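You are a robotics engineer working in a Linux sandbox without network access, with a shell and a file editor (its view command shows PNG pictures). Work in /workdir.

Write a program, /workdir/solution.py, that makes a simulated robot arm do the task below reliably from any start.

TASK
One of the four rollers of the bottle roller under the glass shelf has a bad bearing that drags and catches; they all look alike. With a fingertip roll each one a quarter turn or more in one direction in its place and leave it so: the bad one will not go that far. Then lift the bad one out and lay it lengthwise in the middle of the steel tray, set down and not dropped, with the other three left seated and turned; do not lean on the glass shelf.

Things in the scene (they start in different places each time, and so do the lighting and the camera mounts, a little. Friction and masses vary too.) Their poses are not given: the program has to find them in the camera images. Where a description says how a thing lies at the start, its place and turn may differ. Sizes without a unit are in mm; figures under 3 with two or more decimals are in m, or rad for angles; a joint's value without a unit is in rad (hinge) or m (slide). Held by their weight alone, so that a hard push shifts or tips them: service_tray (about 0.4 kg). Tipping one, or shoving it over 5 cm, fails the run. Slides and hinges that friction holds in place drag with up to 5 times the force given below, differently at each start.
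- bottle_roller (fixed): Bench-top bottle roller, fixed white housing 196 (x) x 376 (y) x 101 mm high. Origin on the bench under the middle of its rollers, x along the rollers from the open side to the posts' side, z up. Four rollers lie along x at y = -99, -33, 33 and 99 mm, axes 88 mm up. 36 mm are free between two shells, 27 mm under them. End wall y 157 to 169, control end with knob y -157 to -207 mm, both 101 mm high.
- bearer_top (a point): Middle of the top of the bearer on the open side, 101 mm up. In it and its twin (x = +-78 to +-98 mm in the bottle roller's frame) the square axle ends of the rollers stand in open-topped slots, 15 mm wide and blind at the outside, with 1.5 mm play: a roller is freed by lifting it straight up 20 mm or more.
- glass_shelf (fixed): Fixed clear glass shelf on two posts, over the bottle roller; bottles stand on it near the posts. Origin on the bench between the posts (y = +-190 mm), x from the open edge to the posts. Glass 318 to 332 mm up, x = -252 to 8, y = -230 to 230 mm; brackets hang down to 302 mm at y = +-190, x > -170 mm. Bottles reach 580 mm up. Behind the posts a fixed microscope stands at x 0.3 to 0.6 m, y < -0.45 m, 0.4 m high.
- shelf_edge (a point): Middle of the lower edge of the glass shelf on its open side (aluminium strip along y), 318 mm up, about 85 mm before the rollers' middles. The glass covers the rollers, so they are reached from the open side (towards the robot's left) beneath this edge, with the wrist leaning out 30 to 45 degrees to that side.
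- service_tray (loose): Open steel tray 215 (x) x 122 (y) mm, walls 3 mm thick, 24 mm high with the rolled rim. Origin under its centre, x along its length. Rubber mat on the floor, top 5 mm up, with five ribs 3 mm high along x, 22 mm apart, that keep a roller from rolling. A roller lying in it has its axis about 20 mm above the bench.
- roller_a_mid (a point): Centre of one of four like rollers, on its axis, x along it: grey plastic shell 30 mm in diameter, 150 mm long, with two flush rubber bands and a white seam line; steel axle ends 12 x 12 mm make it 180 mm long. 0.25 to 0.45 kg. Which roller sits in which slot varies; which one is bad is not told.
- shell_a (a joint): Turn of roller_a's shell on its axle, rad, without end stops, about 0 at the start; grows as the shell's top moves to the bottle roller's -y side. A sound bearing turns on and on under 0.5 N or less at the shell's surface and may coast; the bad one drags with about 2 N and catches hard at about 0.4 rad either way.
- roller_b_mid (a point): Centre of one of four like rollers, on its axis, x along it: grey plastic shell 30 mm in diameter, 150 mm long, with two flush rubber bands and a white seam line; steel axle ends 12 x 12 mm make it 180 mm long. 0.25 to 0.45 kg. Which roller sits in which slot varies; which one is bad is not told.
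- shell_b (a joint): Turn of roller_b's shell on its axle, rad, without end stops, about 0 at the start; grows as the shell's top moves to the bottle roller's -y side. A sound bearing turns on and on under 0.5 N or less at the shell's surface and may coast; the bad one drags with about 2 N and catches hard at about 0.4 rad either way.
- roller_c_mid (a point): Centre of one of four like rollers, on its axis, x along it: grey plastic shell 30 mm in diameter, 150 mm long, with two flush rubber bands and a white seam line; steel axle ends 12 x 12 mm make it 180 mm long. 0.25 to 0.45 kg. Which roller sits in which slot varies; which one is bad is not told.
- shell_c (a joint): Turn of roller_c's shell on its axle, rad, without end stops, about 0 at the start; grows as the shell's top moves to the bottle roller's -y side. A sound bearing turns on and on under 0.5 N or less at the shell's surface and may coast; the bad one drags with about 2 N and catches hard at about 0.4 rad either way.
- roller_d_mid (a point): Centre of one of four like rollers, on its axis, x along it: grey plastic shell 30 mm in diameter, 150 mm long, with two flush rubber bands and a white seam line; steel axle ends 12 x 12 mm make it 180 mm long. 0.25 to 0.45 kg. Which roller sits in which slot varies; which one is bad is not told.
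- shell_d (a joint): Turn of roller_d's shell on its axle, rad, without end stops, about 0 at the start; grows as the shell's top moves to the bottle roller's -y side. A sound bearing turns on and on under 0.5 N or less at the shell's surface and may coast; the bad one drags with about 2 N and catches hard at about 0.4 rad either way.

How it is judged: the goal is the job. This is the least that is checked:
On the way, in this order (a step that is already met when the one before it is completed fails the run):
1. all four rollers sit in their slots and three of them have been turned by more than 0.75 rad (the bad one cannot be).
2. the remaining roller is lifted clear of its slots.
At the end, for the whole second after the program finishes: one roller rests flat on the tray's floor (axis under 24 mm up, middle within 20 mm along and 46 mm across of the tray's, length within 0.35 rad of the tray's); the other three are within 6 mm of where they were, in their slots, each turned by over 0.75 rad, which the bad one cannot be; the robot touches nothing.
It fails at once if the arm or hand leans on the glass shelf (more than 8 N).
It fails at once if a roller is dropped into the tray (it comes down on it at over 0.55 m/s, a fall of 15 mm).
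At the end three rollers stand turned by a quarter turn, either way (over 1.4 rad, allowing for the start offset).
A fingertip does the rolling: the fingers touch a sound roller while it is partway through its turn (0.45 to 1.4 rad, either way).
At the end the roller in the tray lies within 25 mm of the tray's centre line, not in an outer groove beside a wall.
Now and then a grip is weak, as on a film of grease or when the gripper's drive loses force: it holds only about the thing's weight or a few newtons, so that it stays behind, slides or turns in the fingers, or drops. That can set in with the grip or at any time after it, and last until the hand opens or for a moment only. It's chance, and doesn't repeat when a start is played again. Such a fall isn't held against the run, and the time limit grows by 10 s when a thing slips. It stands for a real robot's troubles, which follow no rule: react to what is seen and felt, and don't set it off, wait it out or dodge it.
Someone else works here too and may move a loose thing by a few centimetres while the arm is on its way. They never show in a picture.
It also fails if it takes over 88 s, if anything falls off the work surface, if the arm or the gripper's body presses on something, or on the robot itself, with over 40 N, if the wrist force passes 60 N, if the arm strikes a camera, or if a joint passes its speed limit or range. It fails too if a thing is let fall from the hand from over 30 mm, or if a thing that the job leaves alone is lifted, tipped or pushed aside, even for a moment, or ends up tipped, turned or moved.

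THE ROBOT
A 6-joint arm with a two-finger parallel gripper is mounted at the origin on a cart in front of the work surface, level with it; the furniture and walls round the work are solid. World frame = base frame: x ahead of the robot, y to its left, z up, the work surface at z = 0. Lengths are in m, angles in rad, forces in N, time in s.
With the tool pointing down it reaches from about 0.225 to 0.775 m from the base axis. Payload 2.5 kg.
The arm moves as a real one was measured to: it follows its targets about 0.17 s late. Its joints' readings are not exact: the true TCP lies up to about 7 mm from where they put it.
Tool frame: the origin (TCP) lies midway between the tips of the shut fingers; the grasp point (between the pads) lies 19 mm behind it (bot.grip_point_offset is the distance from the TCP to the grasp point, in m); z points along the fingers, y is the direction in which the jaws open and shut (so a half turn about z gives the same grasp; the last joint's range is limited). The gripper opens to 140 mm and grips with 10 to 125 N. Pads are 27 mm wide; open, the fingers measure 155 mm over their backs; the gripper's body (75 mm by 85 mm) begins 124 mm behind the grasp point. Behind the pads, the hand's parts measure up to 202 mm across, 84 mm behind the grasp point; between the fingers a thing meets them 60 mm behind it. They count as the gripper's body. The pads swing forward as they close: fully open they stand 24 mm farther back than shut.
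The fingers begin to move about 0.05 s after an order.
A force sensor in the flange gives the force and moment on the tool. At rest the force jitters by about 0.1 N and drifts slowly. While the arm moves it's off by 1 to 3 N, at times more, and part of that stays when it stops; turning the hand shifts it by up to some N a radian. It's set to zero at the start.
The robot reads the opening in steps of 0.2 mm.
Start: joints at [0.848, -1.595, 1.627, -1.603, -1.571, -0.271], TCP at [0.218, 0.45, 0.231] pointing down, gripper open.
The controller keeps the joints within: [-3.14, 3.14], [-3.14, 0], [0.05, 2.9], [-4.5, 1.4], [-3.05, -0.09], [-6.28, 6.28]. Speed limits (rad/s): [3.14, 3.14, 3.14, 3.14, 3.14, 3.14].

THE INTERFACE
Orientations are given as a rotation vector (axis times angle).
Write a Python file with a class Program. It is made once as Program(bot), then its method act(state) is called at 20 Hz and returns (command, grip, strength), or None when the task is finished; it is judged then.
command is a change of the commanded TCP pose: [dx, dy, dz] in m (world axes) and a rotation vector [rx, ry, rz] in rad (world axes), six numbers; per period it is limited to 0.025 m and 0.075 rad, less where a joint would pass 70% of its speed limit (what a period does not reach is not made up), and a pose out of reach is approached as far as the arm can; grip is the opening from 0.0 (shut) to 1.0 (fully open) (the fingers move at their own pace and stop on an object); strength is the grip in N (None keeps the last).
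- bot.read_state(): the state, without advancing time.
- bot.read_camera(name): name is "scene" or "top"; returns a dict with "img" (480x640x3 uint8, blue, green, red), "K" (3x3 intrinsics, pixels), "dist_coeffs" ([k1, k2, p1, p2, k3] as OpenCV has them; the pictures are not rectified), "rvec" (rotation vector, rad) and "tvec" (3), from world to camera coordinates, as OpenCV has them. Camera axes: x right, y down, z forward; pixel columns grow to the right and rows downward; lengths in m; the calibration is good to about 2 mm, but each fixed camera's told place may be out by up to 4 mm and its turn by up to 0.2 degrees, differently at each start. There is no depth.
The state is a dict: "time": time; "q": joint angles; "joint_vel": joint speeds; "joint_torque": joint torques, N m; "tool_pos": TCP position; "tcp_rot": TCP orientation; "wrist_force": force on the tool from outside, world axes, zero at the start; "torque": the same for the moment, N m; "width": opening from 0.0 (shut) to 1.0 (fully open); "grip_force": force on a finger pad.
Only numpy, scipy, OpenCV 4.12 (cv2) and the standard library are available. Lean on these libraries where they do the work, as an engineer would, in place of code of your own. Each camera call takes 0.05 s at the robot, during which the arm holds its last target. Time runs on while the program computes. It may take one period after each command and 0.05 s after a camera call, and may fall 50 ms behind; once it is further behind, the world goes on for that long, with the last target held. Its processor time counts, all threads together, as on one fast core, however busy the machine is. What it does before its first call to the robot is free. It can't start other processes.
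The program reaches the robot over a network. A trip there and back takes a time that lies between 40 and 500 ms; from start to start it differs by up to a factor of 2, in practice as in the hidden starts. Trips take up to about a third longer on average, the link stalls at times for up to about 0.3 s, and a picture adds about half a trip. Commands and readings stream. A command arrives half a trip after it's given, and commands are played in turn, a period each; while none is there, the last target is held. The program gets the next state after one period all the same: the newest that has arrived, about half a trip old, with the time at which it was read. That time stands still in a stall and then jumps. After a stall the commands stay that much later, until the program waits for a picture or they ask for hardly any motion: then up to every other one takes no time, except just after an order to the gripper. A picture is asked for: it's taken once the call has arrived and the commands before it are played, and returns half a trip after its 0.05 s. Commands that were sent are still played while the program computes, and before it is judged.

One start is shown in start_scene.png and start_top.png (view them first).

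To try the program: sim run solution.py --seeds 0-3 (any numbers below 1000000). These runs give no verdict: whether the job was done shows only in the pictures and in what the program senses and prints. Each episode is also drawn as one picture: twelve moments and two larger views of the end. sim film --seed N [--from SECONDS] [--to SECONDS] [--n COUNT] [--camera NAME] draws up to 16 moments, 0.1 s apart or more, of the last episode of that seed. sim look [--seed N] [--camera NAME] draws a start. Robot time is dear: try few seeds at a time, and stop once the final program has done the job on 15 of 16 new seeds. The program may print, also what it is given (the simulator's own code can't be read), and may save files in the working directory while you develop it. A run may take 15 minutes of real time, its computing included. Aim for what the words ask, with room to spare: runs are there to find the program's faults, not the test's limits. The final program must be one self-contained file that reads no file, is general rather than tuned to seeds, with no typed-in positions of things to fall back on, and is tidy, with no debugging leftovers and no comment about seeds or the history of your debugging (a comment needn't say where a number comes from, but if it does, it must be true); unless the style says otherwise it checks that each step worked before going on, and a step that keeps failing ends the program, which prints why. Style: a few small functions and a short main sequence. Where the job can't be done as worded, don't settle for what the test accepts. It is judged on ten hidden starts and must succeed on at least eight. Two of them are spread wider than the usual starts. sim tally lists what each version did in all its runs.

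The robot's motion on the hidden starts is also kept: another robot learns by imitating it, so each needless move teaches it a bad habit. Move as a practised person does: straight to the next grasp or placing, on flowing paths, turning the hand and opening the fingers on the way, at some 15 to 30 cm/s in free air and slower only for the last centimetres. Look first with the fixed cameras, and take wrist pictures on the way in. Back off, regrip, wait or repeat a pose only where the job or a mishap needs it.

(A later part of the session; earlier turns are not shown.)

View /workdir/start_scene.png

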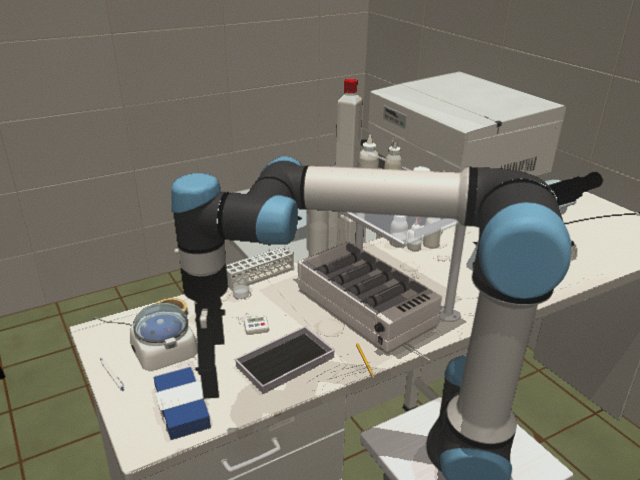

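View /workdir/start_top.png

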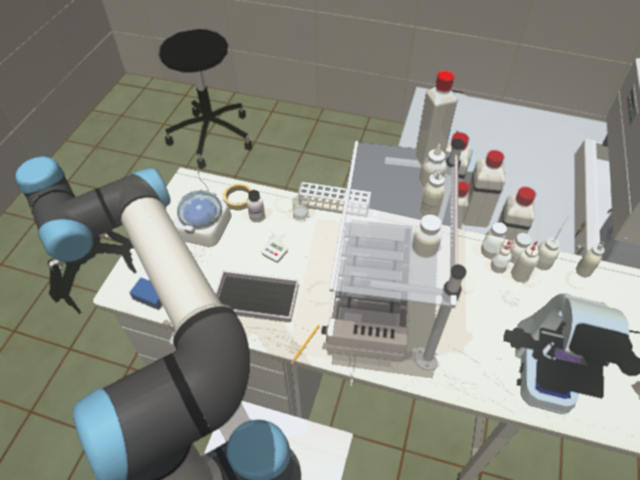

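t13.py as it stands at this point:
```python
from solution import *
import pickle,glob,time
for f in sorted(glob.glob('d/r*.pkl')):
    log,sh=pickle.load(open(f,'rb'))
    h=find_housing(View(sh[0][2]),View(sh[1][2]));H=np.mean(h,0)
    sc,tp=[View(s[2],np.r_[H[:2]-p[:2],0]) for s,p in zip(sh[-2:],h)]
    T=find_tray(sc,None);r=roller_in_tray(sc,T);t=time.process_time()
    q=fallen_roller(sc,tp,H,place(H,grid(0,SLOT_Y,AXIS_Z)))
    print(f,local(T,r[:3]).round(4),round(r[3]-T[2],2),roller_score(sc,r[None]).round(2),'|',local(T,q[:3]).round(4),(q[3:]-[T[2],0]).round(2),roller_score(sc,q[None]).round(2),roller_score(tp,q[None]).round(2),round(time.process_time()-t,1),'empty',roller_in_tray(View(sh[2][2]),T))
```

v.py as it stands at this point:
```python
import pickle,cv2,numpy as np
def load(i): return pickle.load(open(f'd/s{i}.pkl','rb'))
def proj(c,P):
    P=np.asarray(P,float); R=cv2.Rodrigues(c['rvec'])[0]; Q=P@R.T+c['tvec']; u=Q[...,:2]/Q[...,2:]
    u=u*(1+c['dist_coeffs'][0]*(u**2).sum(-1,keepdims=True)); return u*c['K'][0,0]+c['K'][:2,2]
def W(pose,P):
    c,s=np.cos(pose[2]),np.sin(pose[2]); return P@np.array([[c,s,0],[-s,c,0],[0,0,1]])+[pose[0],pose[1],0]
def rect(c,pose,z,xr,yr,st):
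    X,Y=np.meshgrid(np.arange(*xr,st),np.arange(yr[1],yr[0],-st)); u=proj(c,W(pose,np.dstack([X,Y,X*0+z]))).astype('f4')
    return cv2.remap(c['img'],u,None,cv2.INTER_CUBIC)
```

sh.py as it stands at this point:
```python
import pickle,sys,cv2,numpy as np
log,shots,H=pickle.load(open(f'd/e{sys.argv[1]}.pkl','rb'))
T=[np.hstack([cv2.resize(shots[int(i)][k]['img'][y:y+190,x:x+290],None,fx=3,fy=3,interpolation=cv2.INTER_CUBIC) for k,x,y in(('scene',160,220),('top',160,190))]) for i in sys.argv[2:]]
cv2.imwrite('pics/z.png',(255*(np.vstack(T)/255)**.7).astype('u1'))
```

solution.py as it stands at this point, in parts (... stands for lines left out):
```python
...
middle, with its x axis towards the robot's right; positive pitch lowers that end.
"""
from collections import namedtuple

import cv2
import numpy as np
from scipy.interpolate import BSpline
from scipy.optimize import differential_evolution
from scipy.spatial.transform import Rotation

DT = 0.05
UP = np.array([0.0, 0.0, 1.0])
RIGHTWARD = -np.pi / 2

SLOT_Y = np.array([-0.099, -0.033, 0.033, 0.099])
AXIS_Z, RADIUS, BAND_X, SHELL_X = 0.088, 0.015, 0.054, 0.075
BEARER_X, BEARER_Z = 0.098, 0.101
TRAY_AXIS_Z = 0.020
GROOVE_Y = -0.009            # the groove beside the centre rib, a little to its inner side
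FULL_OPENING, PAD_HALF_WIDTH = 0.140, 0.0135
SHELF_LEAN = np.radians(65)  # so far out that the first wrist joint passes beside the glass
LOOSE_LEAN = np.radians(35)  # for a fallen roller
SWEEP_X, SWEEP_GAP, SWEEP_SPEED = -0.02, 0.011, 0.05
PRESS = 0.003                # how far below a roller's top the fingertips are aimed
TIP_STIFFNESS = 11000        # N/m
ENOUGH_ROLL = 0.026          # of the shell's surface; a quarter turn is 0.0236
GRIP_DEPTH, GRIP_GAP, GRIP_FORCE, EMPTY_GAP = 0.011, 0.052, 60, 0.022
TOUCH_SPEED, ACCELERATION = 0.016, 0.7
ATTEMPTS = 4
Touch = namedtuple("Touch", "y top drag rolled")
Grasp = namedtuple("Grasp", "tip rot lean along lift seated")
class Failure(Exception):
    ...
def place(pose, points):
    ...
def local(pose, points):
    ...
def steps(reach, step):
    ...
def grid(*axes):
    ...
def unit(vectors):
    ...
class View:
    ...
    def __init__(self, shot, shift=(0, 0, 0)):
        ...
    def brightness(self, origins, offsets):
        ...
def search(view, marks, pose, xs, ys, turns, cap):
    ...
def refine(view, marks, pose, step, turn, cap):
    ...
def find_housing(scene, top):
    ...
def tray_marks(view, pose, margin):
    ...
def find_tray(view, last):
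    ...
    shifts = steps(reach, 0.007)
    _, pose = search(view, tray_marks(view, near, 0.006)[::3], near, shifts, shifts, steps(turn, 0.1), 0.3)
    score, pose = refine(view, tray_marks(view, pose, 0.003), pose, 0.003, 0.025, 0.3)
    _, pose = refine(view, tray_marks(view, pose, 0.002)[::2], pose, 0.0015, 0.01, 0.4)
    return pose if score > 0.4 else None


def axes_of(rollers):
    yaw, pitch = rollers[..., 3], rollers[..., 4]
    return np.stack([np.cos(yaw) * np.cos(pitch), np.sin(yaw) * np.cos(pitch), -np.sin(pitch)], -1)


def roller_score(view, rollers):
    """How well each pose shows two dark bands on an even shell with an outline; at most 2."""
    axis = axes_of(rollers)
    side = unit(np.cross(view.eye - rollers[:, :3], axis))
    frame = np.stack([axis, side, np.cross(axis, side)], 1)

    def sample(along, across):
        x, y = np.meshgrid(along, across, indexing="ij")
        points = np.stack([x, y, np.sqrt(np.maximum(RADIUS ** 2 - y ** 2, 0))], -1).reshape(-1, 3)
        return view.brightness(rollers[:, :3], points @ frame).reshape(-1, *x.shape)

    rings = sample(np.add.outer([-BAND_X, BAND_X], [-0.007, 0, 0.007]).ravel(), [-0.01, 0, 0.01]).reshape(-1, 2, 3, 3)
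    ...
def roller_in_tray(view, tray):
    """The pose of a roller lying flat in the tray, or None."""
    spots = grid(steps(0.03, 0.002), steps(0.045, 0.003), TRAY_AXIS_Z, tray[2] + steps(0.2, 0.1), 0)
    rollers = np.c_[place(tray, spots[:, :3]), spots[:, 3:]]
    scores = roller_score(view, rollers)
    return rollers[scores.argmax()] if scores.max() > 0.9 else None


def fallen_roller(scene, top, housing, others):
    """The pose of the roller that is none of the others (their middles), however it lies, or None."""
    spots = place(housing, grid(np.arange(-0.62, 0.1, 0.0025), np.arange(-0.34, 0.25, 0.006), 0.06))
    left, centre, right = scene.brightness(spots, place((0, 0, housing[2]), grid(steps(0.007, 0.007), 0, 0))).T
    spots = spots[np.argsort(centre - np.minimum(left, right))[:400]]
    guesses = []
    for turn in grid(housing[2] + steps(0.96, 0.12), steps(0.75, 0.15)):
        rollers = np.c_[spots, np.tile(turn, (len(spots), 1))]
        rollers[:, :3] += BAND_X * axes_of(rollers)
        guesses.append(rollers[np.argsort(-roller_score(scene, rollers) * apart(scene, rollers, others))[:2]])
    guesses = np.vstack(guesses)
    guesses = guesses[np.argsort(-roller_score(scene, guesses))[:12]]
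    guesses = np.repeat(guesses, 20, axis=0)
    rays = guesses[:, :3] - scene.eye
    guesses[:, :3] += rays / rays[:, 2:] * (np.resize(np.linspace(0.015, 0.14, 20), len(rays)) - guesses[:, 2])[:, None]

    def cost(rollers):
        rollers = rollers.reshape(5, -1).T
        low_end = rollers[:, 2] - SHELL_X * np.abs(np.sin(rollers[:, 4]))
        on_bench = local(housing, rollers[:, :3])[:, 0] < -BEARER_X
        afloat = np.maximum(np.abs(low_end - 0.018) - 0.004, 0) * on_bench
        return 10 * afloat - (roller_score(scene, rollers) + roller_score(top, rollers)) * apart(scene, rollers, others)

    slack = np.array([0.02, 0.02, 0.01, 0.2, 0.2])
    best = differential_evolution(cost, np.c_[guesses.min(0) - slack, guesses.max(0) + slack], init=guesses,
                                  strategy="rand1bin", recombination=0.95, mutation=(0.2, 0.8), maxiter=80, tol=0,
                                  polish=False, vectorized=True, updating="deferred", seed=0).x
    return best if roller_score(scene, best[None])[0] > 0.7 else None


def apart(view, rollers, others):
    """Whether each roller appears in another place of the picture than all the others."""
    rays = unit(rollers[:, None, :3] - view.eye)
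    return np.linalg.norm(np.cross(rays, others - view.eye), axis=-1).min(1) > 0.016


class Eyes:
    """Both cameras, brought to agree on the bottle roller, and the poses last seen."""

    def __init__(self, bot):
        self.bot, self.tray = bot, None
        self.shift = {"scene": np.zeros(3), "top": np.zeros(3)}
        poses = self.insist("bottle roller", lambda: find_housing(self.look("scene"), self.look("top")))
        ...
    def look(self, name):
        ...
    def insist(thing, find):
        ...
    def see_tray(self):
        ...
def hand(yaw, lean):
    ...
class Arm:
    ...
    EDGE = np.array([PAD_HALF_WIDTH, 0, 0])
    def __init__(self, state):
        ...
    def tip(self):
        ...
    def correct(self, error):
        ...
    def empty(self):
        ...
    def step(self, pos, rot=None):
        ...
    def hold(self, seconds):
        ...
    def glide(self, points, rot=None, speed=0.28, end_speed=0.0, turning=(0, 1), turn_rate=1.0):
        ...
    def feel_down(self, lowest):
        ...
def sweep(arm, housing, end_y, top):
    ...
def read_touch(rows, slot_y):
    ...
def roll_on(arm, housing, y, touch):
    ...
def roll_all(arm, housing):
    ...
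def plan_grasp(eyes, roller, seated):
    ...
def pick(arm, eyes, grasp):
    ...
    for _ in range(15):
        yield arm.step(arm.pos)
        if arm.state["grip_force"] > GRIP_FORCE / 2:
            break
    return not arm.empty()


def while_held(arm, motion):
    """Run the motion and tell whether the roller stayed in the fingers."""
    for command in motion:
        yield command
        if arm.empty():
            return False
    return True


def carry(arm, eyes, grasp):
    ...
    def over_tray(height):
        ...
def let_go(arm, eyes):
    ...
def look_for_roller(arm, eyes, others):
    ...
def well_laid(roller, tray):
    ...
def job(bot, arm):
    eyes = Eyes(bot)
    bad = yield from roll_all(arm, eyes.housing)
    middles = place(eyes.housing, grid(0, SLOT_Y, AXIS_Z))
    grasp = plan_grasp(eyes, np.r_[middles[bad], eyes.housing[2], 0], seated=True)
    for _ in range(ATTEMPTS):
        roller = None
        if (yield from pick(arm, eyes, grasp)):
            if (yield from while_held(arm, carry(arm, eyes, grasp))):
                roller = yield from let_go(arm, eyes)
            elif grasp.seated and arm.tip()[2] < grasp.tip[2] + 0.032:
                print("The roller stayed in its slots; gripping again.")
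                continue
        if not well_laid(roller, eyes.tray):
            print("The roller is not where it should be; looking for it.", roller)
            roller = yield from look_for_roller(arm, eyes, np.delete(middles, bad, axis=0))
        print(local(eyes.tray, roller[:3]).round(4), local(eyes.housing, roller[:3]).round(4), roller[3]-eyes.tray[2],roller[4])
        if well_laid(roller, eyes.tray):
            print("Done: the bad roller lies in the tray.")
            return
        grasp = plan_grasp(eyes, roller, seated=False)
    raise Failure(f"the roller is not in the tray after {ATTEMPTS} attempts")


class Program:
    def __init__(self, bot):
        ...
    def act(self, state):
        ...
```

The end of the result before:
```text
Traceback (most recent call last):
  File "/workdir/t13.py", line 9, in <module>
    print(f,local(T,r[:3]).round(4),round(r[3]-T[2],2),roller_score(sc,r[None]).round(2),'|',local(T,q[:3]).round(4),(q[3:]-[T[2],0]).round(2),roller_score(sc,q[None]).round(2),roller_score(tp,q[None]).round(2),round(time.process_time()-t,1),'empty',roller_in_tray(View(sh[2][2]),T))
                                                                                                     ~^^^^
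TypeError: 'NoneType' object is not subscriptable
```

```bash
cd /workdir; cat > t13.py <<'E'
import solution,re
exec(open('solution.py').read().replace('> 0.7 else None','> -9 else None').replace('> 0.9 else None','> -9 else None'))
import pickle,glob,time
for f in sorted(glob.glob('d/r*.pkl')):
    log,sh=pickle.load(open(f,'rb'))
    h=find_housing(View(sh[0][2]),View(sh[1][2]));H=np.mean(h,0)
    sc,tp=[View(s[2],np.r_[H[:2]-p[:2],0]) for s,p in zip(sh[-2:],h)]
    T=find_tray(sc,None);r=roller_in_tray(sc,T);t=time.process_time()
    q=fallen_roller(sc,tp,H,place(H,grid(0,SLOT_Y,AXIS_Z)));e=View(sh[2][2])
    print(f,local(T,r[:3]).round(4),round(r[3]-T[2],2),roller_score(sc,r[None]).round(2),'|',local(T,q[:3]).round(4),(q[3:]-[T[2],0]).round(2),roller_score(sc,q[None]).round(2),roller_score(tp,q[None]).round(2),round(time.process_time()-t,1),'empty',roller_score(e,roller_in_tray(e,T)[None]))
E
OMP_NUM_THREADS=1 python3 t13.py
```

```text
d/r28615.pkl [ 0.006 -0.006  0.02 ] 0.0 [1.83] | [0.4351 0.0035 0.0426] [0.74 0.62] [0.52] [0.06] 1.5 empty [0.46505532]
d/r29247.pkl [ 0.002 -0.012  0.02 ] 0.0 [1.62] | [ 0.0016 -0.0045  0.0312] [-0.06 -0.03] [1.07] [0.63] 1.4 empty [0.40535745]
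d/r29752.pkl [ 0.004 -0.003  0.02 ] 0.0 [1.78] | [ 0.0024 -0.0071  0.0236] [0.02 0.01] [1.8] [1.9] 1.5 empty [0.47857273]
d/r29786.pkl [ 0.    -0.012  0.02 ] 0.0 [1.8] | [ 0.0009 -0.007   0.0149] [-0.01 -0.01] [1.82] [1.68] 1.4 empty [0.5142031]
d/r30029.pkl [ 0.    -0.012  0.02 ] 0.0 [1.77] | [0.013  0.0011 0.0148] [-0.52 -0.55] [1.44] [0.25] 1.1 empty [0.367555]
d/r30610.pkl [ 0.004 -0.012  0.02 ] 0.0 [1.74] | [ 0.007  -0.0078  0.0192] [-0.03 -0.04] [1.7] [1.51] 1.3 empty [0.38989687]
d/r32451.pkl [ 0.002 -0.015  0.02 ] 0.0 [1.85] | [-0.2476  0.1612  0.0305] [-0.84  0.25] [1.13] [-0.06] 1.0 empty [0.46027038]
d/r32639.pkl [ 0.006 -0.006  0.02 ] 0.0 [1.83] | [-0.0077 -0.0355  0.0594] [-0.74 -0.72] [1.42] [0.28] 1.4 empty [0.4423148]
```

```bash
cd /workdir; python3 - <<'E'
s=open('solution.py').read()
a=s.index('def fallen_roller');b=s.index('class Eyes')
s=s[:a]+'''def roller_guesses(view, housing, others):
    """Poses at one height that look like a roller other than the others (their middles), best first."""
    xs, ys = np.arange(-0.62, 0.1, 0.002), np.arange(-0.34, 0.25, 0.008)
    spots = place(housing, grid(xs, ys, 0.06))
    left, centre, right = view.brightness(spots, place((0, 0, housing[2]), grid(steps(0.007, 0.007), 0, 0))).T
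    stripe = np.minimum(left, right) - centre
    peaks = np.flatnonzero(stripe == maximum_filter1d(stripe, 5))
    bands = spots[peaks[np.argsort(-stripe[peaks])[:700]]]
    guesses = []
    for turn in grid(housing[2] + steps(0.96, 0.12), steps(0.75, 0.15)):
        rollers = np.c_[bands, np.tile(turn, (len(bands), 1))]
        rollers[:, :3] += BAND_X * axes_of(rollers)
        off_sight = np.cross(unit(rollers[:, None, :3] - view.eye), others - view.eye)
        rollers = rollers[np.linalg.norm(off_sight, axis=-1).min(1) > 0.02]
        guesses.append(rollers[np.argsort(-roller_score(view, rollers))[:2]])
    guesses = np.vstack(guesses)
    return guesses[np.argsort(-roller_score(view, guesses))]


def fallen_roller(scene, top, housing, others):
    """The pose of the roller that got away, however it lies, or None."""
    def merit(rollers):
        low_end = rollers[:, 2] - SHELL_X * np.abs(np.sin(rollers[:, 4]))
        on_bench = local(housing, rollers[:, :3])[:, 0] < -BEARER_X
        afloat = np.maximum(np.abs(low_end - 0.018) - 0.004, 0) * on_bench
        apart = np.linalg.norm(rollers[:, None, :3] - others, axis=-1).min(1) > 0.025
        return (roller_score(scene, rollers) + roller_score(top, rollers)) * apart - 15 * afloat

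    # Each guess is tried at every height along its line of sight, and climbs from there.
    heights = np.arange(0.015, 0.14, 0.008)
    rollers = np.repeat(roller_guesses(scene, housing, others)[:30], len(heights), axis=0)
    rays = rollers[:, :3] - scene.eye
    rollers[:, :3] += rays / rays[:, 2:] * (np.resize(heights, len(rays)) - rollers[:, 2])[:, None]
    merits, random = merit(rollers), np.random.default_rng(0)
    for i, scale in enumerate(np.geomspace(1, 0.2, 80)):
        trials = rollers + scale * random.normal(0, [0.003, 0.002, 0.003, 0.04, 0.04], rollers.shape)
        tried = merit(trials)
        rollers, merits = np.where((tried > merits)[:, None], trials, rollers), np.maximum(tried, merits)
        if i % 16 == 15:
            keep = np.resize(np.argsort(-merits)[:len(merits) // 3], len(merits))
            rollers, merits = rollers[keep], merits[keep]
    best = rollers[merits.argmax()]
    return best if roller_score(scene, best[None])[0] > 0.7 else None


'''+s[b:]
s=s.replace("from scipy.optimize import differential_evolution","from scipy.ndimage import maximum_filter1d")
open('solution.py','w').write(s)
E
OMP_NUM_THREADS=1 python3 t13.py
```

```text
d/r28615.pkl [ 0.006 -0.006  0.02 ] 0.0 [1.83] | [-0.0299  0.1376  0.0626] [0.33 0.56] [1.02] [0.26] 1.4 empty [0.46505532]
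d/r29247.pkl [ 0.002 -0.012  0.02 ] 0.0 [1.62] | [ 0.0012 -0.0098  0.0225] [0.02 0.02] [1.55] [1.77] 1.3 empty [0.40535745]
d/r29752.pkl [ 0.004 -0.003  0.02 ] 0.0 [1.78] | [ 0.0024 -0.0069  0.0233] [0.02 0.01] [1.78] [1.91] 1.3 empty [0.47857273]
d/r29786.pkl [ 0.    -0.012  0.02 ] 0.0 [1.8] | [ 0.0014 -0.0184  0.0274] [-0.18 -0.25] [1.74] [0.44] 1.3 empty [0.5142031]
d/r30029.pkl [ 0.    -0.012  0.02 ] 0.0 [1.77] | [-0.0258 -0.0278  0.0126] [0.04 0.05] [0.54] [0.8] 1.2 empty [0.367555]
d/r30610.pkl [ 0.004 -0.012  0.02 ] 0.0 [1.74] | [-0.0374  0.2258  0.0402] [-0.38  0.33] [1.03] [0.15] 1.2 empty [0.38989687]
d/r32451.pkl [ 0.002 -0.015  0.02 ] 0.0 [1.85] | [-0.0196 -0.0345  0.0437] [-0.31 -0.41] [0.85] [0.22] 1.1 empty [0.46027038]
d/r32639.pkl [ 0.006 -0.006  0.02 ] 0.0 [1.83] | [ 0.0055 -0.0066  0.021 ] [-0.01 -0.01] [1.84] [1.83] 1.1 empty [0.4423148]
```

```bash
cd /workdir; cat > t14.py <<'E'
exec(open('solution.py').read().replace("    guesses = []\n","    guesses = []; global BB; BB=bands,stripe[peaks[np.argsort(-stripe[peaks])[:700]]]\n"))
import pickle,glob,time
ims=[]
for f in sorted(glob.glob('d/r*.pkl')):
    log,sh=pickle.load(open(f,'rb'))
    h=find_housing(View(sh[0][2]),View(sh[1][2]));H=np.mean(h,0)
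    sc,tp=[View(s[2],np.r_[H[:2]-p[:2],0]) for s,p in zip(sh[-2:],h)]
    T=find_tray(sc,None);r=roller_in_tray(sc,T)
    g=roller_guesses(sc,H,place(H,grid(0,SLOT_Y,AXIS_Z)));d=np.linalg.norm(np.cross(unit(g[:,:3]-sc.eye),r[:3]-sc.eye),axis=1);s=roller_score(sc,g)
    print(f,BB[1][[0,300,-1]].round(2),np.flatnonzero(d<.01)[:8],s[d<.01][:3].round(2),s[[0,5,30]].round(2))
    import v;im=sh[-2][2]['img'].copy()
    for u in v.proj(sh[-2][2],BB[0]-np.r_[H[:2]-h[0][:2],0]).round().astype(int): im[u[1],u[0]]=(0,0,255)
    ims.append(cv2.resize(im[220:440,140:460],None,fx=3,fy=3))
cv2.imwrite('pics/z.png',np.vstack([np.hstack(ims[:2]),np.hstack(ims[4:6])]))
E
python3 t14.py
```

View /workdir/pics/z.png

```text
d/r28615.pkl [1.34 0.14 0.03] [158 215] [0.36 0.32] [1.04 0.66 0.55]
d/r29247.pkl [0.71 0.06 0.01] [11] [0.57] [0.7  0.61 0.49]
d/r29752.pkl [0.84 0.08 0.03] [] [] [0.73 0.58 0.46]
d/r29786.pkl [1.15 0.1  0.03] [  1   3 188 292] [0.88 0.68 0.32] [1.14 0.65 0.52]
d/r30029.pkl [0.94 0.08 0.02] [135] [0.32] [0.63 0.57 0.46]
d/r30610.pkl [1.07 0.08 0.02] [] [] [0.71 0.54 0.45]
d/r32451.pkl [1.21 0.09 0.02] [  2  16  40  48 201] [0.86 0.63 0.52] [1.05 0.74 0.56]
d/r32639.pkl [1.19 0.07 0.01] [  5  11  13  18  38  66 119] [0.77 0.68 0.68] [0.99 0.77 0.54]
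```

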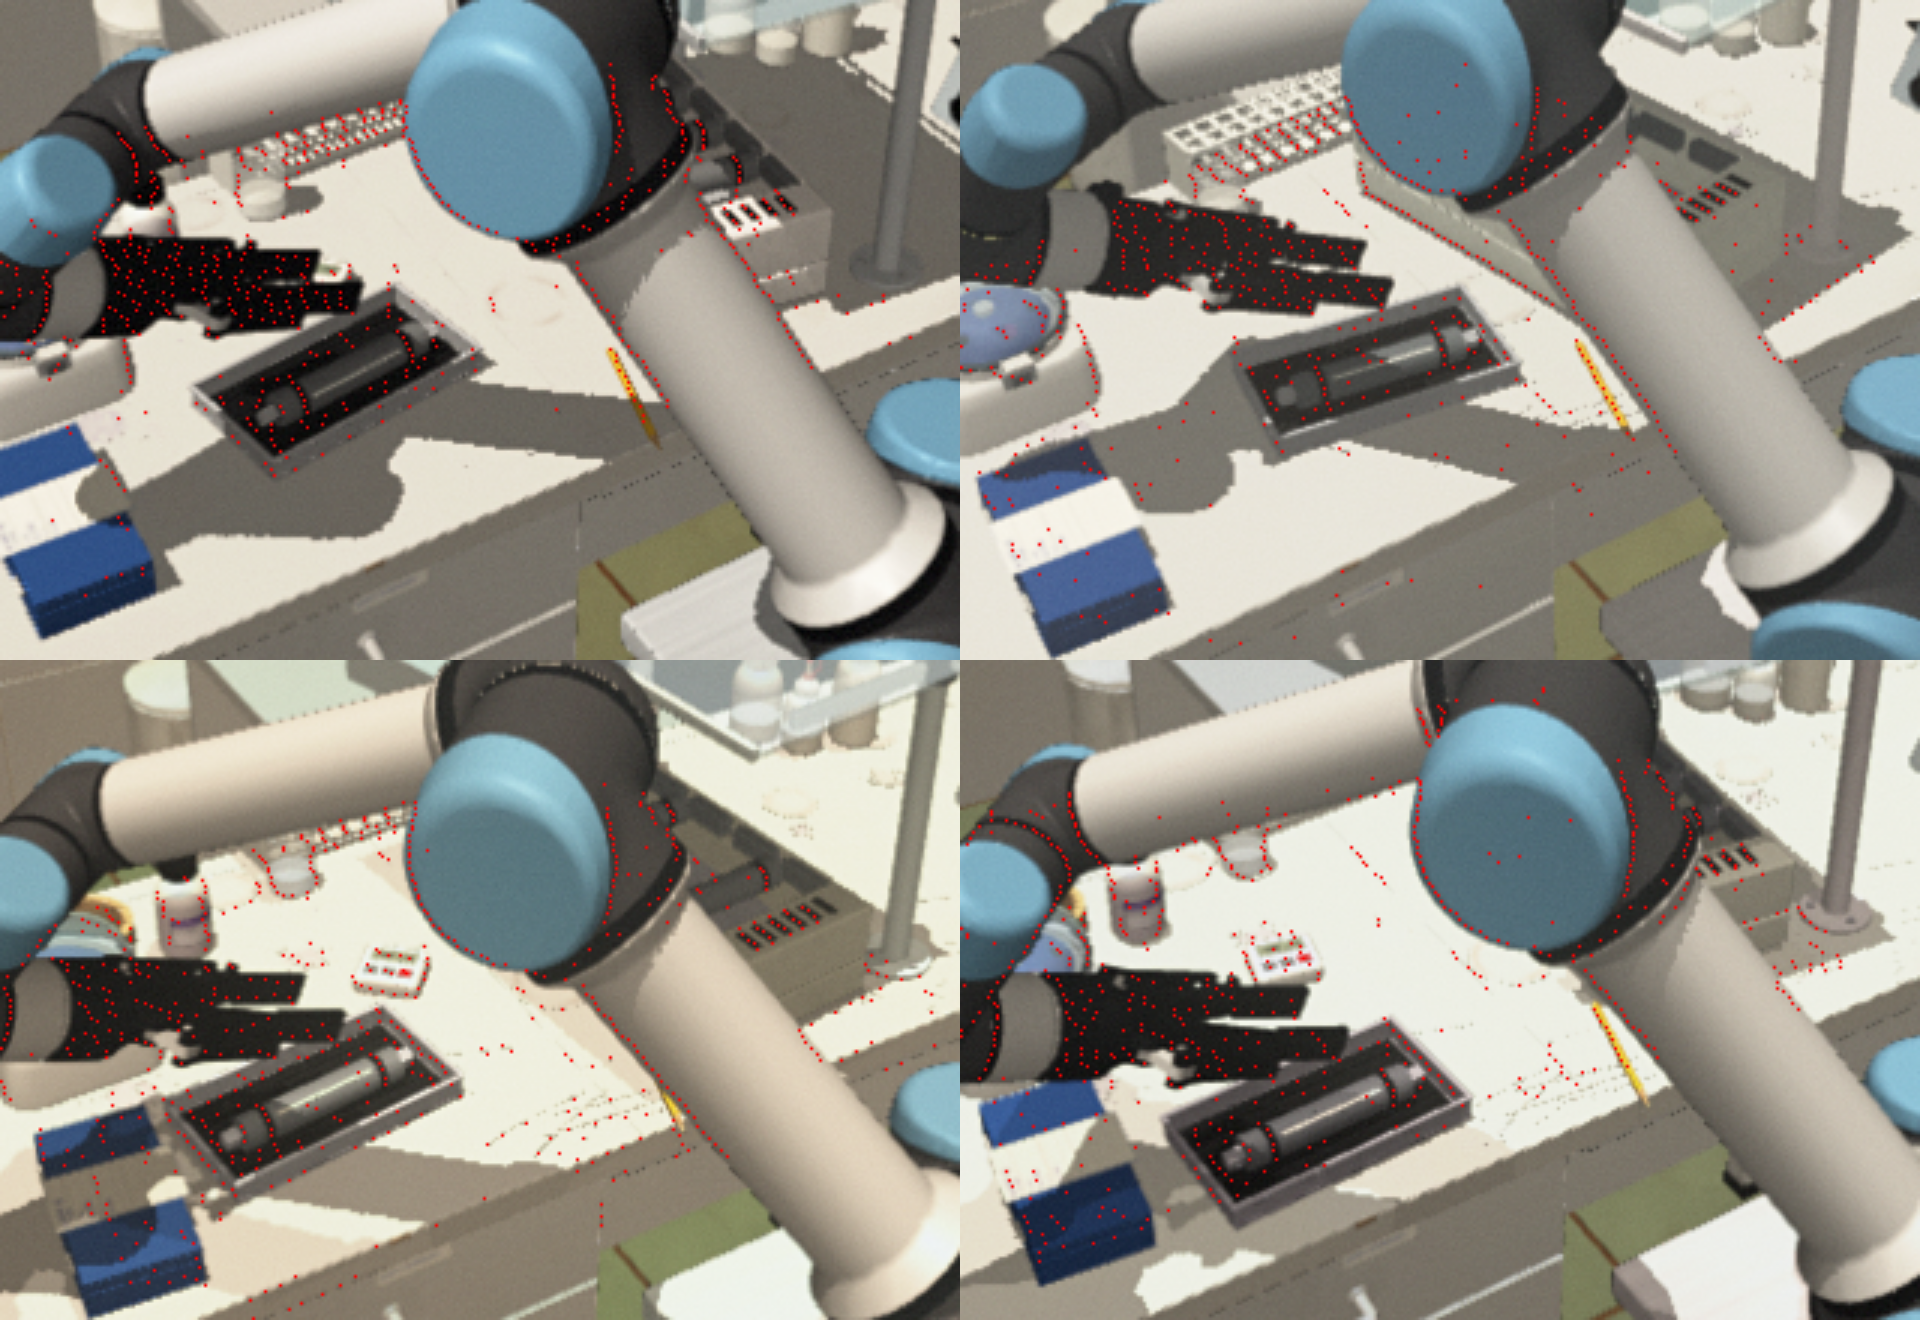

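```bash
cd /workdir; python3 - <<'E'
s=open('solution.py').read()
a=s.index('def axes_of');b=s.index('    def sample(')
s=s[:a]+'''def roller_frames(view, rollers):
    """For each pose the directions along the roller, across it in the picture, and to the camera."""
    yaw, pitch = rollers[:, 3], rollers[:, 4]
    axis = np.c_[np.cos(yaw) * np.cos(pitch), np.sin(yaw) * np.cos(pitch), -np.sin(pitch)]
    side = unit(np.cross(view.eye - rollers[:, :3], axis))
    return np.stack([axis, side, np.cross(axis, side)], 1)


def roller_score(view, rollers):
    """How well each pose shows two dark bands on an even shell with an outline; at most 2."""
    frames = roller_frames(view, rollers)

'''+s[b:]
s=s.replace("points @ frame)","points @ frames)").replace("rollers[:, :3] += BAND_X * axes_of(rollers)","rollers[:, :3] += [BAND_X, 0, -RADIUS] @ roller_frames(view, rollers)").replace("[:700]","[:400]")
s=s.replace("np.arange(-0.34, 0.25, 0.008)","np.arange(-0.34, 0.25, 0.006)").replace("[:400]","[:600]")
open('solution.py','w').write(s)
E
OMP_NUM_THREADS=1 python3 t13.py
cat > drop.py <<'E'

# emulated slip: the jaws are parted briefly at a chosen point of the first carry
_Q=Program
CASES={2:-0.0,4:-0.03,5:-0.07,7:-0.13,9:-0.22,10:-0.015,11:-0.3,12:-0.1}
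IDS={'28615':2,'30610':4,'32840':5,'29752':7,'29292':9,'29379':10,'30131':11,'29164':12}
class Program(_Q):
    n=0;p0=None
    def act(s,st):
        r=super().act(st)
        if r is None: return r
        if 'carry' in s.log[-1][0] or 'while_held' in s.log[-1][0]:
            x=CASES[IDS['%05d'%(abs(s.b.shots[0][2]['tvec'][0])*1e5)]]
            if s.p0 is None: s.p0=s.arm.tip()
            if s.n<(8 if x==0 else 3) and (x==0 or np.linalg.norm((s.arm.tip()-s.p0)[:2])>max(-x-.035,.002)):
                s.n+=1; return r[0],.034/.14,r[2]
        return r
E
cat solution.py wrap.py drop.py > x.py; sim run x.py --seeds 2,4,5,7,9
```

```text
seed 2: ran (17.12 s)
  peaks (forces smoothed over 0.04 s; joint_speed as a share of its limit): {'wrist_N': 20.54, 'joint_speed': 0.32}
  printed:
    [[-0.0936, 0.1068, 0.0787, 0.0346], [-0.0274, 0.1072, 0.0647, 0.0348], [0.0383, 0.1078, 0.1022, 0.0349], [0.1023, 0.1096, 0.6351, 0.0183]]
    The roller is not where it should be; looking for it. None
    Traceback (most recent call last):
      File "/workdir/x.py", line 555, in act
        try: r=super().act(st)
               ~~~~~~~~~~~^^^^
      File "/workdir/x.py", line 538, in act
        return next(self.job, None)
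      File "/workdir/x.py", line 521, in job
        roller = yield from look_for_roller(arm, eyes, np.delete(middles, bad, axis=0))
                 ^^^^^^^^^^^^^^^^^^^^^^^^^^^^^^^^^^^^^^^^^^^^^^^^^^^^^^^^^^^^^^^^^^^^^^
      File "/workdir/x.py", line 496, in look_for_roller
        return eyes.insist("fallen roller", lambda: fallen_roller(eyes.look("scene"), eyes.look("top"), eyes.housing, others))
               ~~~~~~~~~~~^^^^^^^^^^^^^^^^^^^^^^^^^^^^^^^^^^^^^^^^^^^^^^^^^^^^^^^^^^^^^^^^^^^^^^^^^^^^^^^^^^^^^^^^^^^^^^^^^^^^
      File "/workdir/x.py", line 254, in insist
        found = find()
      File "/workdir/x.py", line 496, in <lambda>
        return eyes.insist("fallen roller", lambda: fallen_roller(eyes.look("scene"), eyes.look("top"), eyes.housing, others))
                                                    ~~~~~~~~~~~~~^^^^^^^^^^^^^^^^^^^^^^^^^^^^^^^^^^^^^^^^^^^^^^^^^^^^^^^^^^^^
      File "/workdir/x.py", line 222, in fallen_roller
        rollers = np.repeat(roller_guesses(scene, housing, others)[:30], len(heights), axis=0)
                            ~~~~~~~~~~~~~~^^^^^^^^^^^^^^^^^^^^^^^^
      File "/workdir/x.py", line 196, in roller_guesses
        left, centre, right = view.brightness(spots, place((0, 0, housing[2]), grid(steps(0.007, 0.007), 0, 0))).T
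                              ~~~~~~~~~~~~~~~^^^^^^^^^^^^^^^^^^^^^^^^^^^^^^^^^^^^^^^^^^^^^^^^^^^^^^^^^^^^^^^^^^^
      File "/workdir/x.py", line 88, in brightness
        return cv2.remap(self.image, x * scale * self.K[0, 0] + self.K[0, 2], y * scale * self.K[1, 1] + self.K[1, 2],
               ~~~~~~~~~^^^^^^^^^^^^^^^^^^^^^^^^^^^^^^^^^^^^^^^^^^^^^^^^^^^^^^^^^^^^^^^^^^^^^^^^^^^^^^^^^^^^^^^^^^^^^^
    cv2.error: OpenCV(4.12.0) /io/opencv/modules/imgproc/src/imgwarp.cpp:1713: error: (-215:Assertion failed) dst.cols < SHRT_MAX && dst.rows < SHRT_MAX && src.cols < SHRT_MAX && src.rows < SHRT_MAX in function 'remap'
    
    
    id 28615
seed 4: stopped at 13.15 s: the force at the wrist passed 60 N (13.15 s)
  peaks (forces smoothed over 0.04 s; joint_speed as a share of its limit): {'wrist_N': 63.44, 'joint_speed': 0.32}
  printed:
    [[-0.0915, 0.1068, 0.0662, 0.0324], [-0.026, 0.1073, 0.0932, 0.0272], [0.0391, 0.1092, 0.8675, 0.0118], [0.104, 0.1084, 0.0229, 0.0306]]
    The roller is not where it should be; looking for it. None
seed 5: ran (20.52 s, 0.09 s of it while the program computed)
  peaks (forces smoothed over 0.04 s; joint_speed as a share of its limit): {'wrist_N': 23.71, 'joint_speed': 0.33}
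  printed:
    [[-0.097, 0.1067, 0.0554, 0.0376], [-0.0328, 0.1088, 0.9827, 0.0068], [0.0349, 0.1077, 0.0561, 0.0372], [0.1022, 0.1083, 0.0989, 0.0329]]
    The roller is not where it should be; looking for it. [ 0.43084137  0.23699924  0.02       -1.70329633  0.        ]
    Traceback (most recent call last):
      File "/workdir/x.py", line 555, in act
        try: r=super().act(st)
               ~~~~~~~~~~~^^^^
      File "/workdir/x.py", line 538, in act
        return next(self.job, None)
      File "/workdir/x.py", line 521, in job
        roller = yield from look_for_roller(arm, eyes, np.delete(middles, bad, axis=0))
                 ^^^^^^^^^^^^^^^^^^^^^^^^^^^^^^^^^^^^^^^^^^^^^^^^^^^^^^^^^^^^^^^^^^^^^^
      File "/workdir/x.py", line 496, in look_for_roller
        return eyes.insist("fallen roller", lambda: fallen_roller(eyes.look("scene"), eyes.look("top"), eyes.housing, others))
               ~~~~~~~~~~~^^^^^^^^^^^^^^^^^^^^^^^^^^^^^^^^^^^^^^^^^^^^^^^^^^^^^^^^^^^^^^^^^^^^^^^^^^^^^^^^^^^^^^^^^^^^^^^^^^^^
      File "/workdir/x.py", line 254, in insist
        found = find()
      File "/workdir/x.py", line 496, in <lambda>
        return eyes.insist("fallen roller", lambda: fallen_roller(eyes.look("scene"), eyes.look("top"), eyes.housing, others))
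                                                    ~~~~~~~~~~~~~^^^^^^^^^^^^^^^^^^^^^^^^^^^^^^^^^^^^^^^^^^^^^^^^^^^^^^^^^^^^
      File "/workdir/x.py", line 222, in fallen_roller
        rollers = np.repeat(roller_guesses(scene, housing, others)[:30], len(heights), axis=0)
                            ~~~~~~~~~~~~~~^^^^^^^^^^^^^^^^^^^^^^^^
      File "/workdir/x.py", line 196, in roller_guesses
        left, centre, right = view.brightness(spots, place((0, 0, housing[2]), grid(steps(0.007, 0.007), 0, 0))).T
                              ~~~~~~~~~~~~~~~^^^^^^^^^^^^^^^^^^^^^^^^^^^^^^^^^^^^^^^^^^^^^^^^^^^^^^^^^^^^^^^^^^^
      File "/workdir/x.py", line 88, in brightness
        return cv2.remap(self.image, x * scale * self.K[0, 0] + self.K[0, 2], y * scale * self.K[1, 1] + self.K[1, 2],
               ~~~~~~~~~^^^^^^^^^^^^^^^^^^^^^^^^^^^^^^^^^^^^^^^^^^^^^^^^^^^^^^^^^^^^^^^^^^^^^^^^^^^^^^^^^^^^^^^^^^^^^^
    cv2.error: OpenCV(4.12.0) /io/opencv/modules/imgproc/src/imgwarp.cpp:1713: error: (-215:Assertion failed) dst.cols < SHRT_MAX && dst.rows < SHRT_MAX && src.cols < SHRT_MAX && src.rows < SHRT_MAX in function 'remap'
    
    
    id 32840
seed 7: ran (17.66 s)
  peaks (forces smoothed over 0.04 s; joint_speed as a share of its limit): {'wrist_N': 21.76, 'joint_speed': 0.33}
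  printed:
    [[-0.0927, 0.1069, 0.0739, 0.0322], [-0.0272, 0.1074, 0.1304, 0.0324], [0.0385, 0.1093, 0.9032, 0.0122], [0.1036, 0.1084, 0.0111, 0.0311]]
    The roller is not where it should be; looking for it. None
    Traceback (most recent call last):
      File "/workdir/x.py", line 555, in act
        try: r=super().act(st)
               ~~~~~~~~~~~^^^^
      File "/workdir/x.py", line 538, in act
        return next(self.job, None)
      File "/workdir/x.py", line 521, in job
        roller = yield from look_for_roller(arm, eyes, np.delete(middles, bad, axis=0))
                 ^^^^^^^^^^^^^^^^^^^^^^^^^^^^^^^^^^^^^^^^^^^^^^^^^^^^^^^^^^^^^^^^^^^^^^
      File "/workdir/x.py", line 496, in look_for_roller
        return eyes.insist("fallen roller", lambda: fallen_roller(eyes.look("scene"), eyes.look("top"), eyes.housing, others))
               ~~~~~~~~~~~^^^^^^^^^^^^^^^^^^^^^^^^^^^^^^^^^^^^^^^^^^^^^^^^^^^^^^^^^^^^^^^^^^^^^^^^^^^^^^^^^^^^^^^^^^^^^^^^^^^^
      File "/workdir/x.py", line 254, in insist
        found = find()
      File "/workdir/x.py", line 496, in <lambda>
        return eyes.insist("fallen roller", lambda: fallen_roller(eyes.look("scene"), eyes.look("top"), eyes.housing, others))
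                                                    ~~~~~~~~~~~~~^^^^^^^^^^^^^^^^^^^^^^^^^^^^^^^^^^^^^^^^^^^^^^^^^^^^^^^^^^^^
      File "/workdir/x.py", line 222, in fallen_roller
        rollers = np.repeat(roller_guesses(scene, housing, others)[:30], len(heights), axis=0)
                            ~~~~~~~~~~~~~~^^^^^^^^^^^^^^^^^^^^^^^^
      File "/workdir/x.py", line 196, in roller_guesses
        left, centre, right = view.brightness(spots, place((0, 0, housing[2]), grid(steps(0.007, 0.007), 0, 0))).T
                              ~~~~~~~~~~~~~~~^^^^^^^^^^^^^^^^^^^^^^^^^^^^^^^^^^^^^^^^^^^^^^^^^^^^^^^^^^^^^^^^^^^
      File "/workdir/x.py", line 88, in brightness
        return cv2.remap(self.image, x * scale * self.K[0, 0] + self.K[0, 2], y * scale * self.K[1, 1] + self.K[1, 2],
               ~~~~~~~~~^^^^^^^^^^^^^^^^^^^^^^^^^^^^^^^^^^^^^^^^^^^^^^^^^^^^^^^^^^^^^^^^^^^^^^^^^^^^^^^^^^^^^^^^^^^^^^
    cv2.error: OpenCV(4.12.0) /io/opencv/modules/imgproc/src/imgwarp.cpp:1713: error: (-215:Assertion failed) dst.cols < SHRT_MAX && dst.rows < SHRT_MAX && src.cols < SHRT_MAX && src.rows < SHRT_MAX in function 'remap'
    
    
    id 29752
seed 9: ran (17.05 s)
  peaks (forces smoothed over 0.04 s; joint_speed as a share of its limit): {'wrist_N': 22.91, 'joint_speed': 0.37}; upsets: ['service_tray was moved 22 mm at 13.2 s']
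  printed:
    [[-0.0964, 0.1068, 0.0712, 0.0347], [-0.0317, 0.1088, 0.8562, 0.0148], [0.0351, 0.1077, 0.1197, 0.0349], [0.102, 0.1082, 0.0861, 0.0324]]
    The roller is not where it should be; looking for it. None
    Traceback (most recent call last):
      File "/workdir/x.py", line 555, in act
        try: r=super().act(st)
               ~~~~~~~~~~~^^^^
      File "/workdir/x.py", line 538, in act
        return next(self.job, None)
      File "/workdir/x.py", line 521, in job
        roller = yield from look_for_roller(arm, eyes, np.delete(middles, bad, axis=0))
                 ^^^^^^^^^^^^^^^^^^^^^^^^^^^^^^^^^^^^^^^^^^^^^^^^^^^^^^^^^^^^^^^^^^^^^^
      File "/workdir/x.py", line 496, in look_for_roller
        return eyes.insist("fallen roller", lambda: fallen_roller(eyes.look("scene"), eyes.look("top"), eyes.housing, others))
               ~~~~~~~~~~~^^^^^^^^^^^^^^^^^^^^^^^^^^^^^^^^^^^^^^^^^^^^^^^^^^^^^^^^^^^^^^^^^^^^^^^^^^^^^^^^^^^^^^^^^^^^^^^^^^^^
      File "/workdir/x.py", line 254, in insist
        found = find()
      File "/workdir/x.py", line 496, in <lambda>
        return eyes.insist("fallen roller", lambda: fallen_roller(eyes.look("scene"), eyes.look("top"), eyes.housing, others))
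                                                    ~~~~~~~~~~~~~^^^^^^^^^^^^^^^^^^^^^^^^^^^^^^^^^^^^^^^^^^^^^^^^^^^^^^^^^^^^
      File "/workdir/x.py", line 222, in fallen_roller
        rollers = np.repeat(roller_guesses(scene, housing, others)[:30], len(heights), axis=0)
                            ~~~~~~~~~~~~~~^^^^^^^^^^^^^^^^^^^^^^^^
      File "/workdir/x.py", line 196, in roller_guesses
        left, centre, right = view.brightness(spots, place((0, 0, housing[2]), grid(steps(0.007, 0.007), 0, 0))).T
                              ~~~~~~~~~~~~~~~^^^^^^^^^^^^^^^^^^^^^^^^^^^^^^^^^^^^^^^^^^^^^^^^^^^^^^^^^^^^^^^^^^^
      File "/workdir/x.py", line 88, in brightness
        return cv2.remap(self.image, x * scale * self.K[0, 0] + self.K[0, 2], y * scale * self.K[1, 1] + self.K[1, 2],
               ~~~~~~~~~^^^^^^^^^^^^^^^^^^^^^^^^^^^^^^^^^^^^^^^^^^^^^^^^^^^^^^^^^^^^^^^^^^^^^^^^^^^^^^^^^^^^^^^^^^^^^^
    cv2.error: OpenCV(4.12.0) /io/opencv/modules/imgproc/src/imgwarp.cpp:1713: error: (-215:Assertion failed) dst.cols < SHRT_MAX && dst.rows < SHRT_MAX && src.cols < SHRT_MAX && src.rows < SHRT_MAX in function 'remap'
    
    
    id 29292
seed 2 drawn, picture: /workdir/pics/film_33_2.png
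seed 4 drawn, picture: /workdir/pics/film_33_4.png
seed 5 drawn, picture: /workdir/pics/film_33_5.png
seed 7 drawn, picture: /workdir/pics/film_33_7.png
seed 9 drawn, picture: /workdir/pics/film_33_9.png
5 run
Traceback (most recent call last):
  File "/workdir/t13.py", line 9, in <module>
    q=fallen_roller(sc,tp,H,place(H,grid(0,SLOT_Y,AXIS_Z)));e=View(sh[2][2])
  File "<string>", line 222, in fallen_roller
  File "<string>", line 196, in roller_guesses
  File "<string>", line 88, in brightness
cv2.error: OpenCV(4.12.0) /io/opencv/modules/imgproc/src/imgwarp.cpp:1713: error: (-215:Assertion failed) dst.cols < SHRT_MAX && dst.rows < SHRT_MAX && src.cols < SHRT_MAX && src.rows < SHRT_MAX in function 'remap'
```

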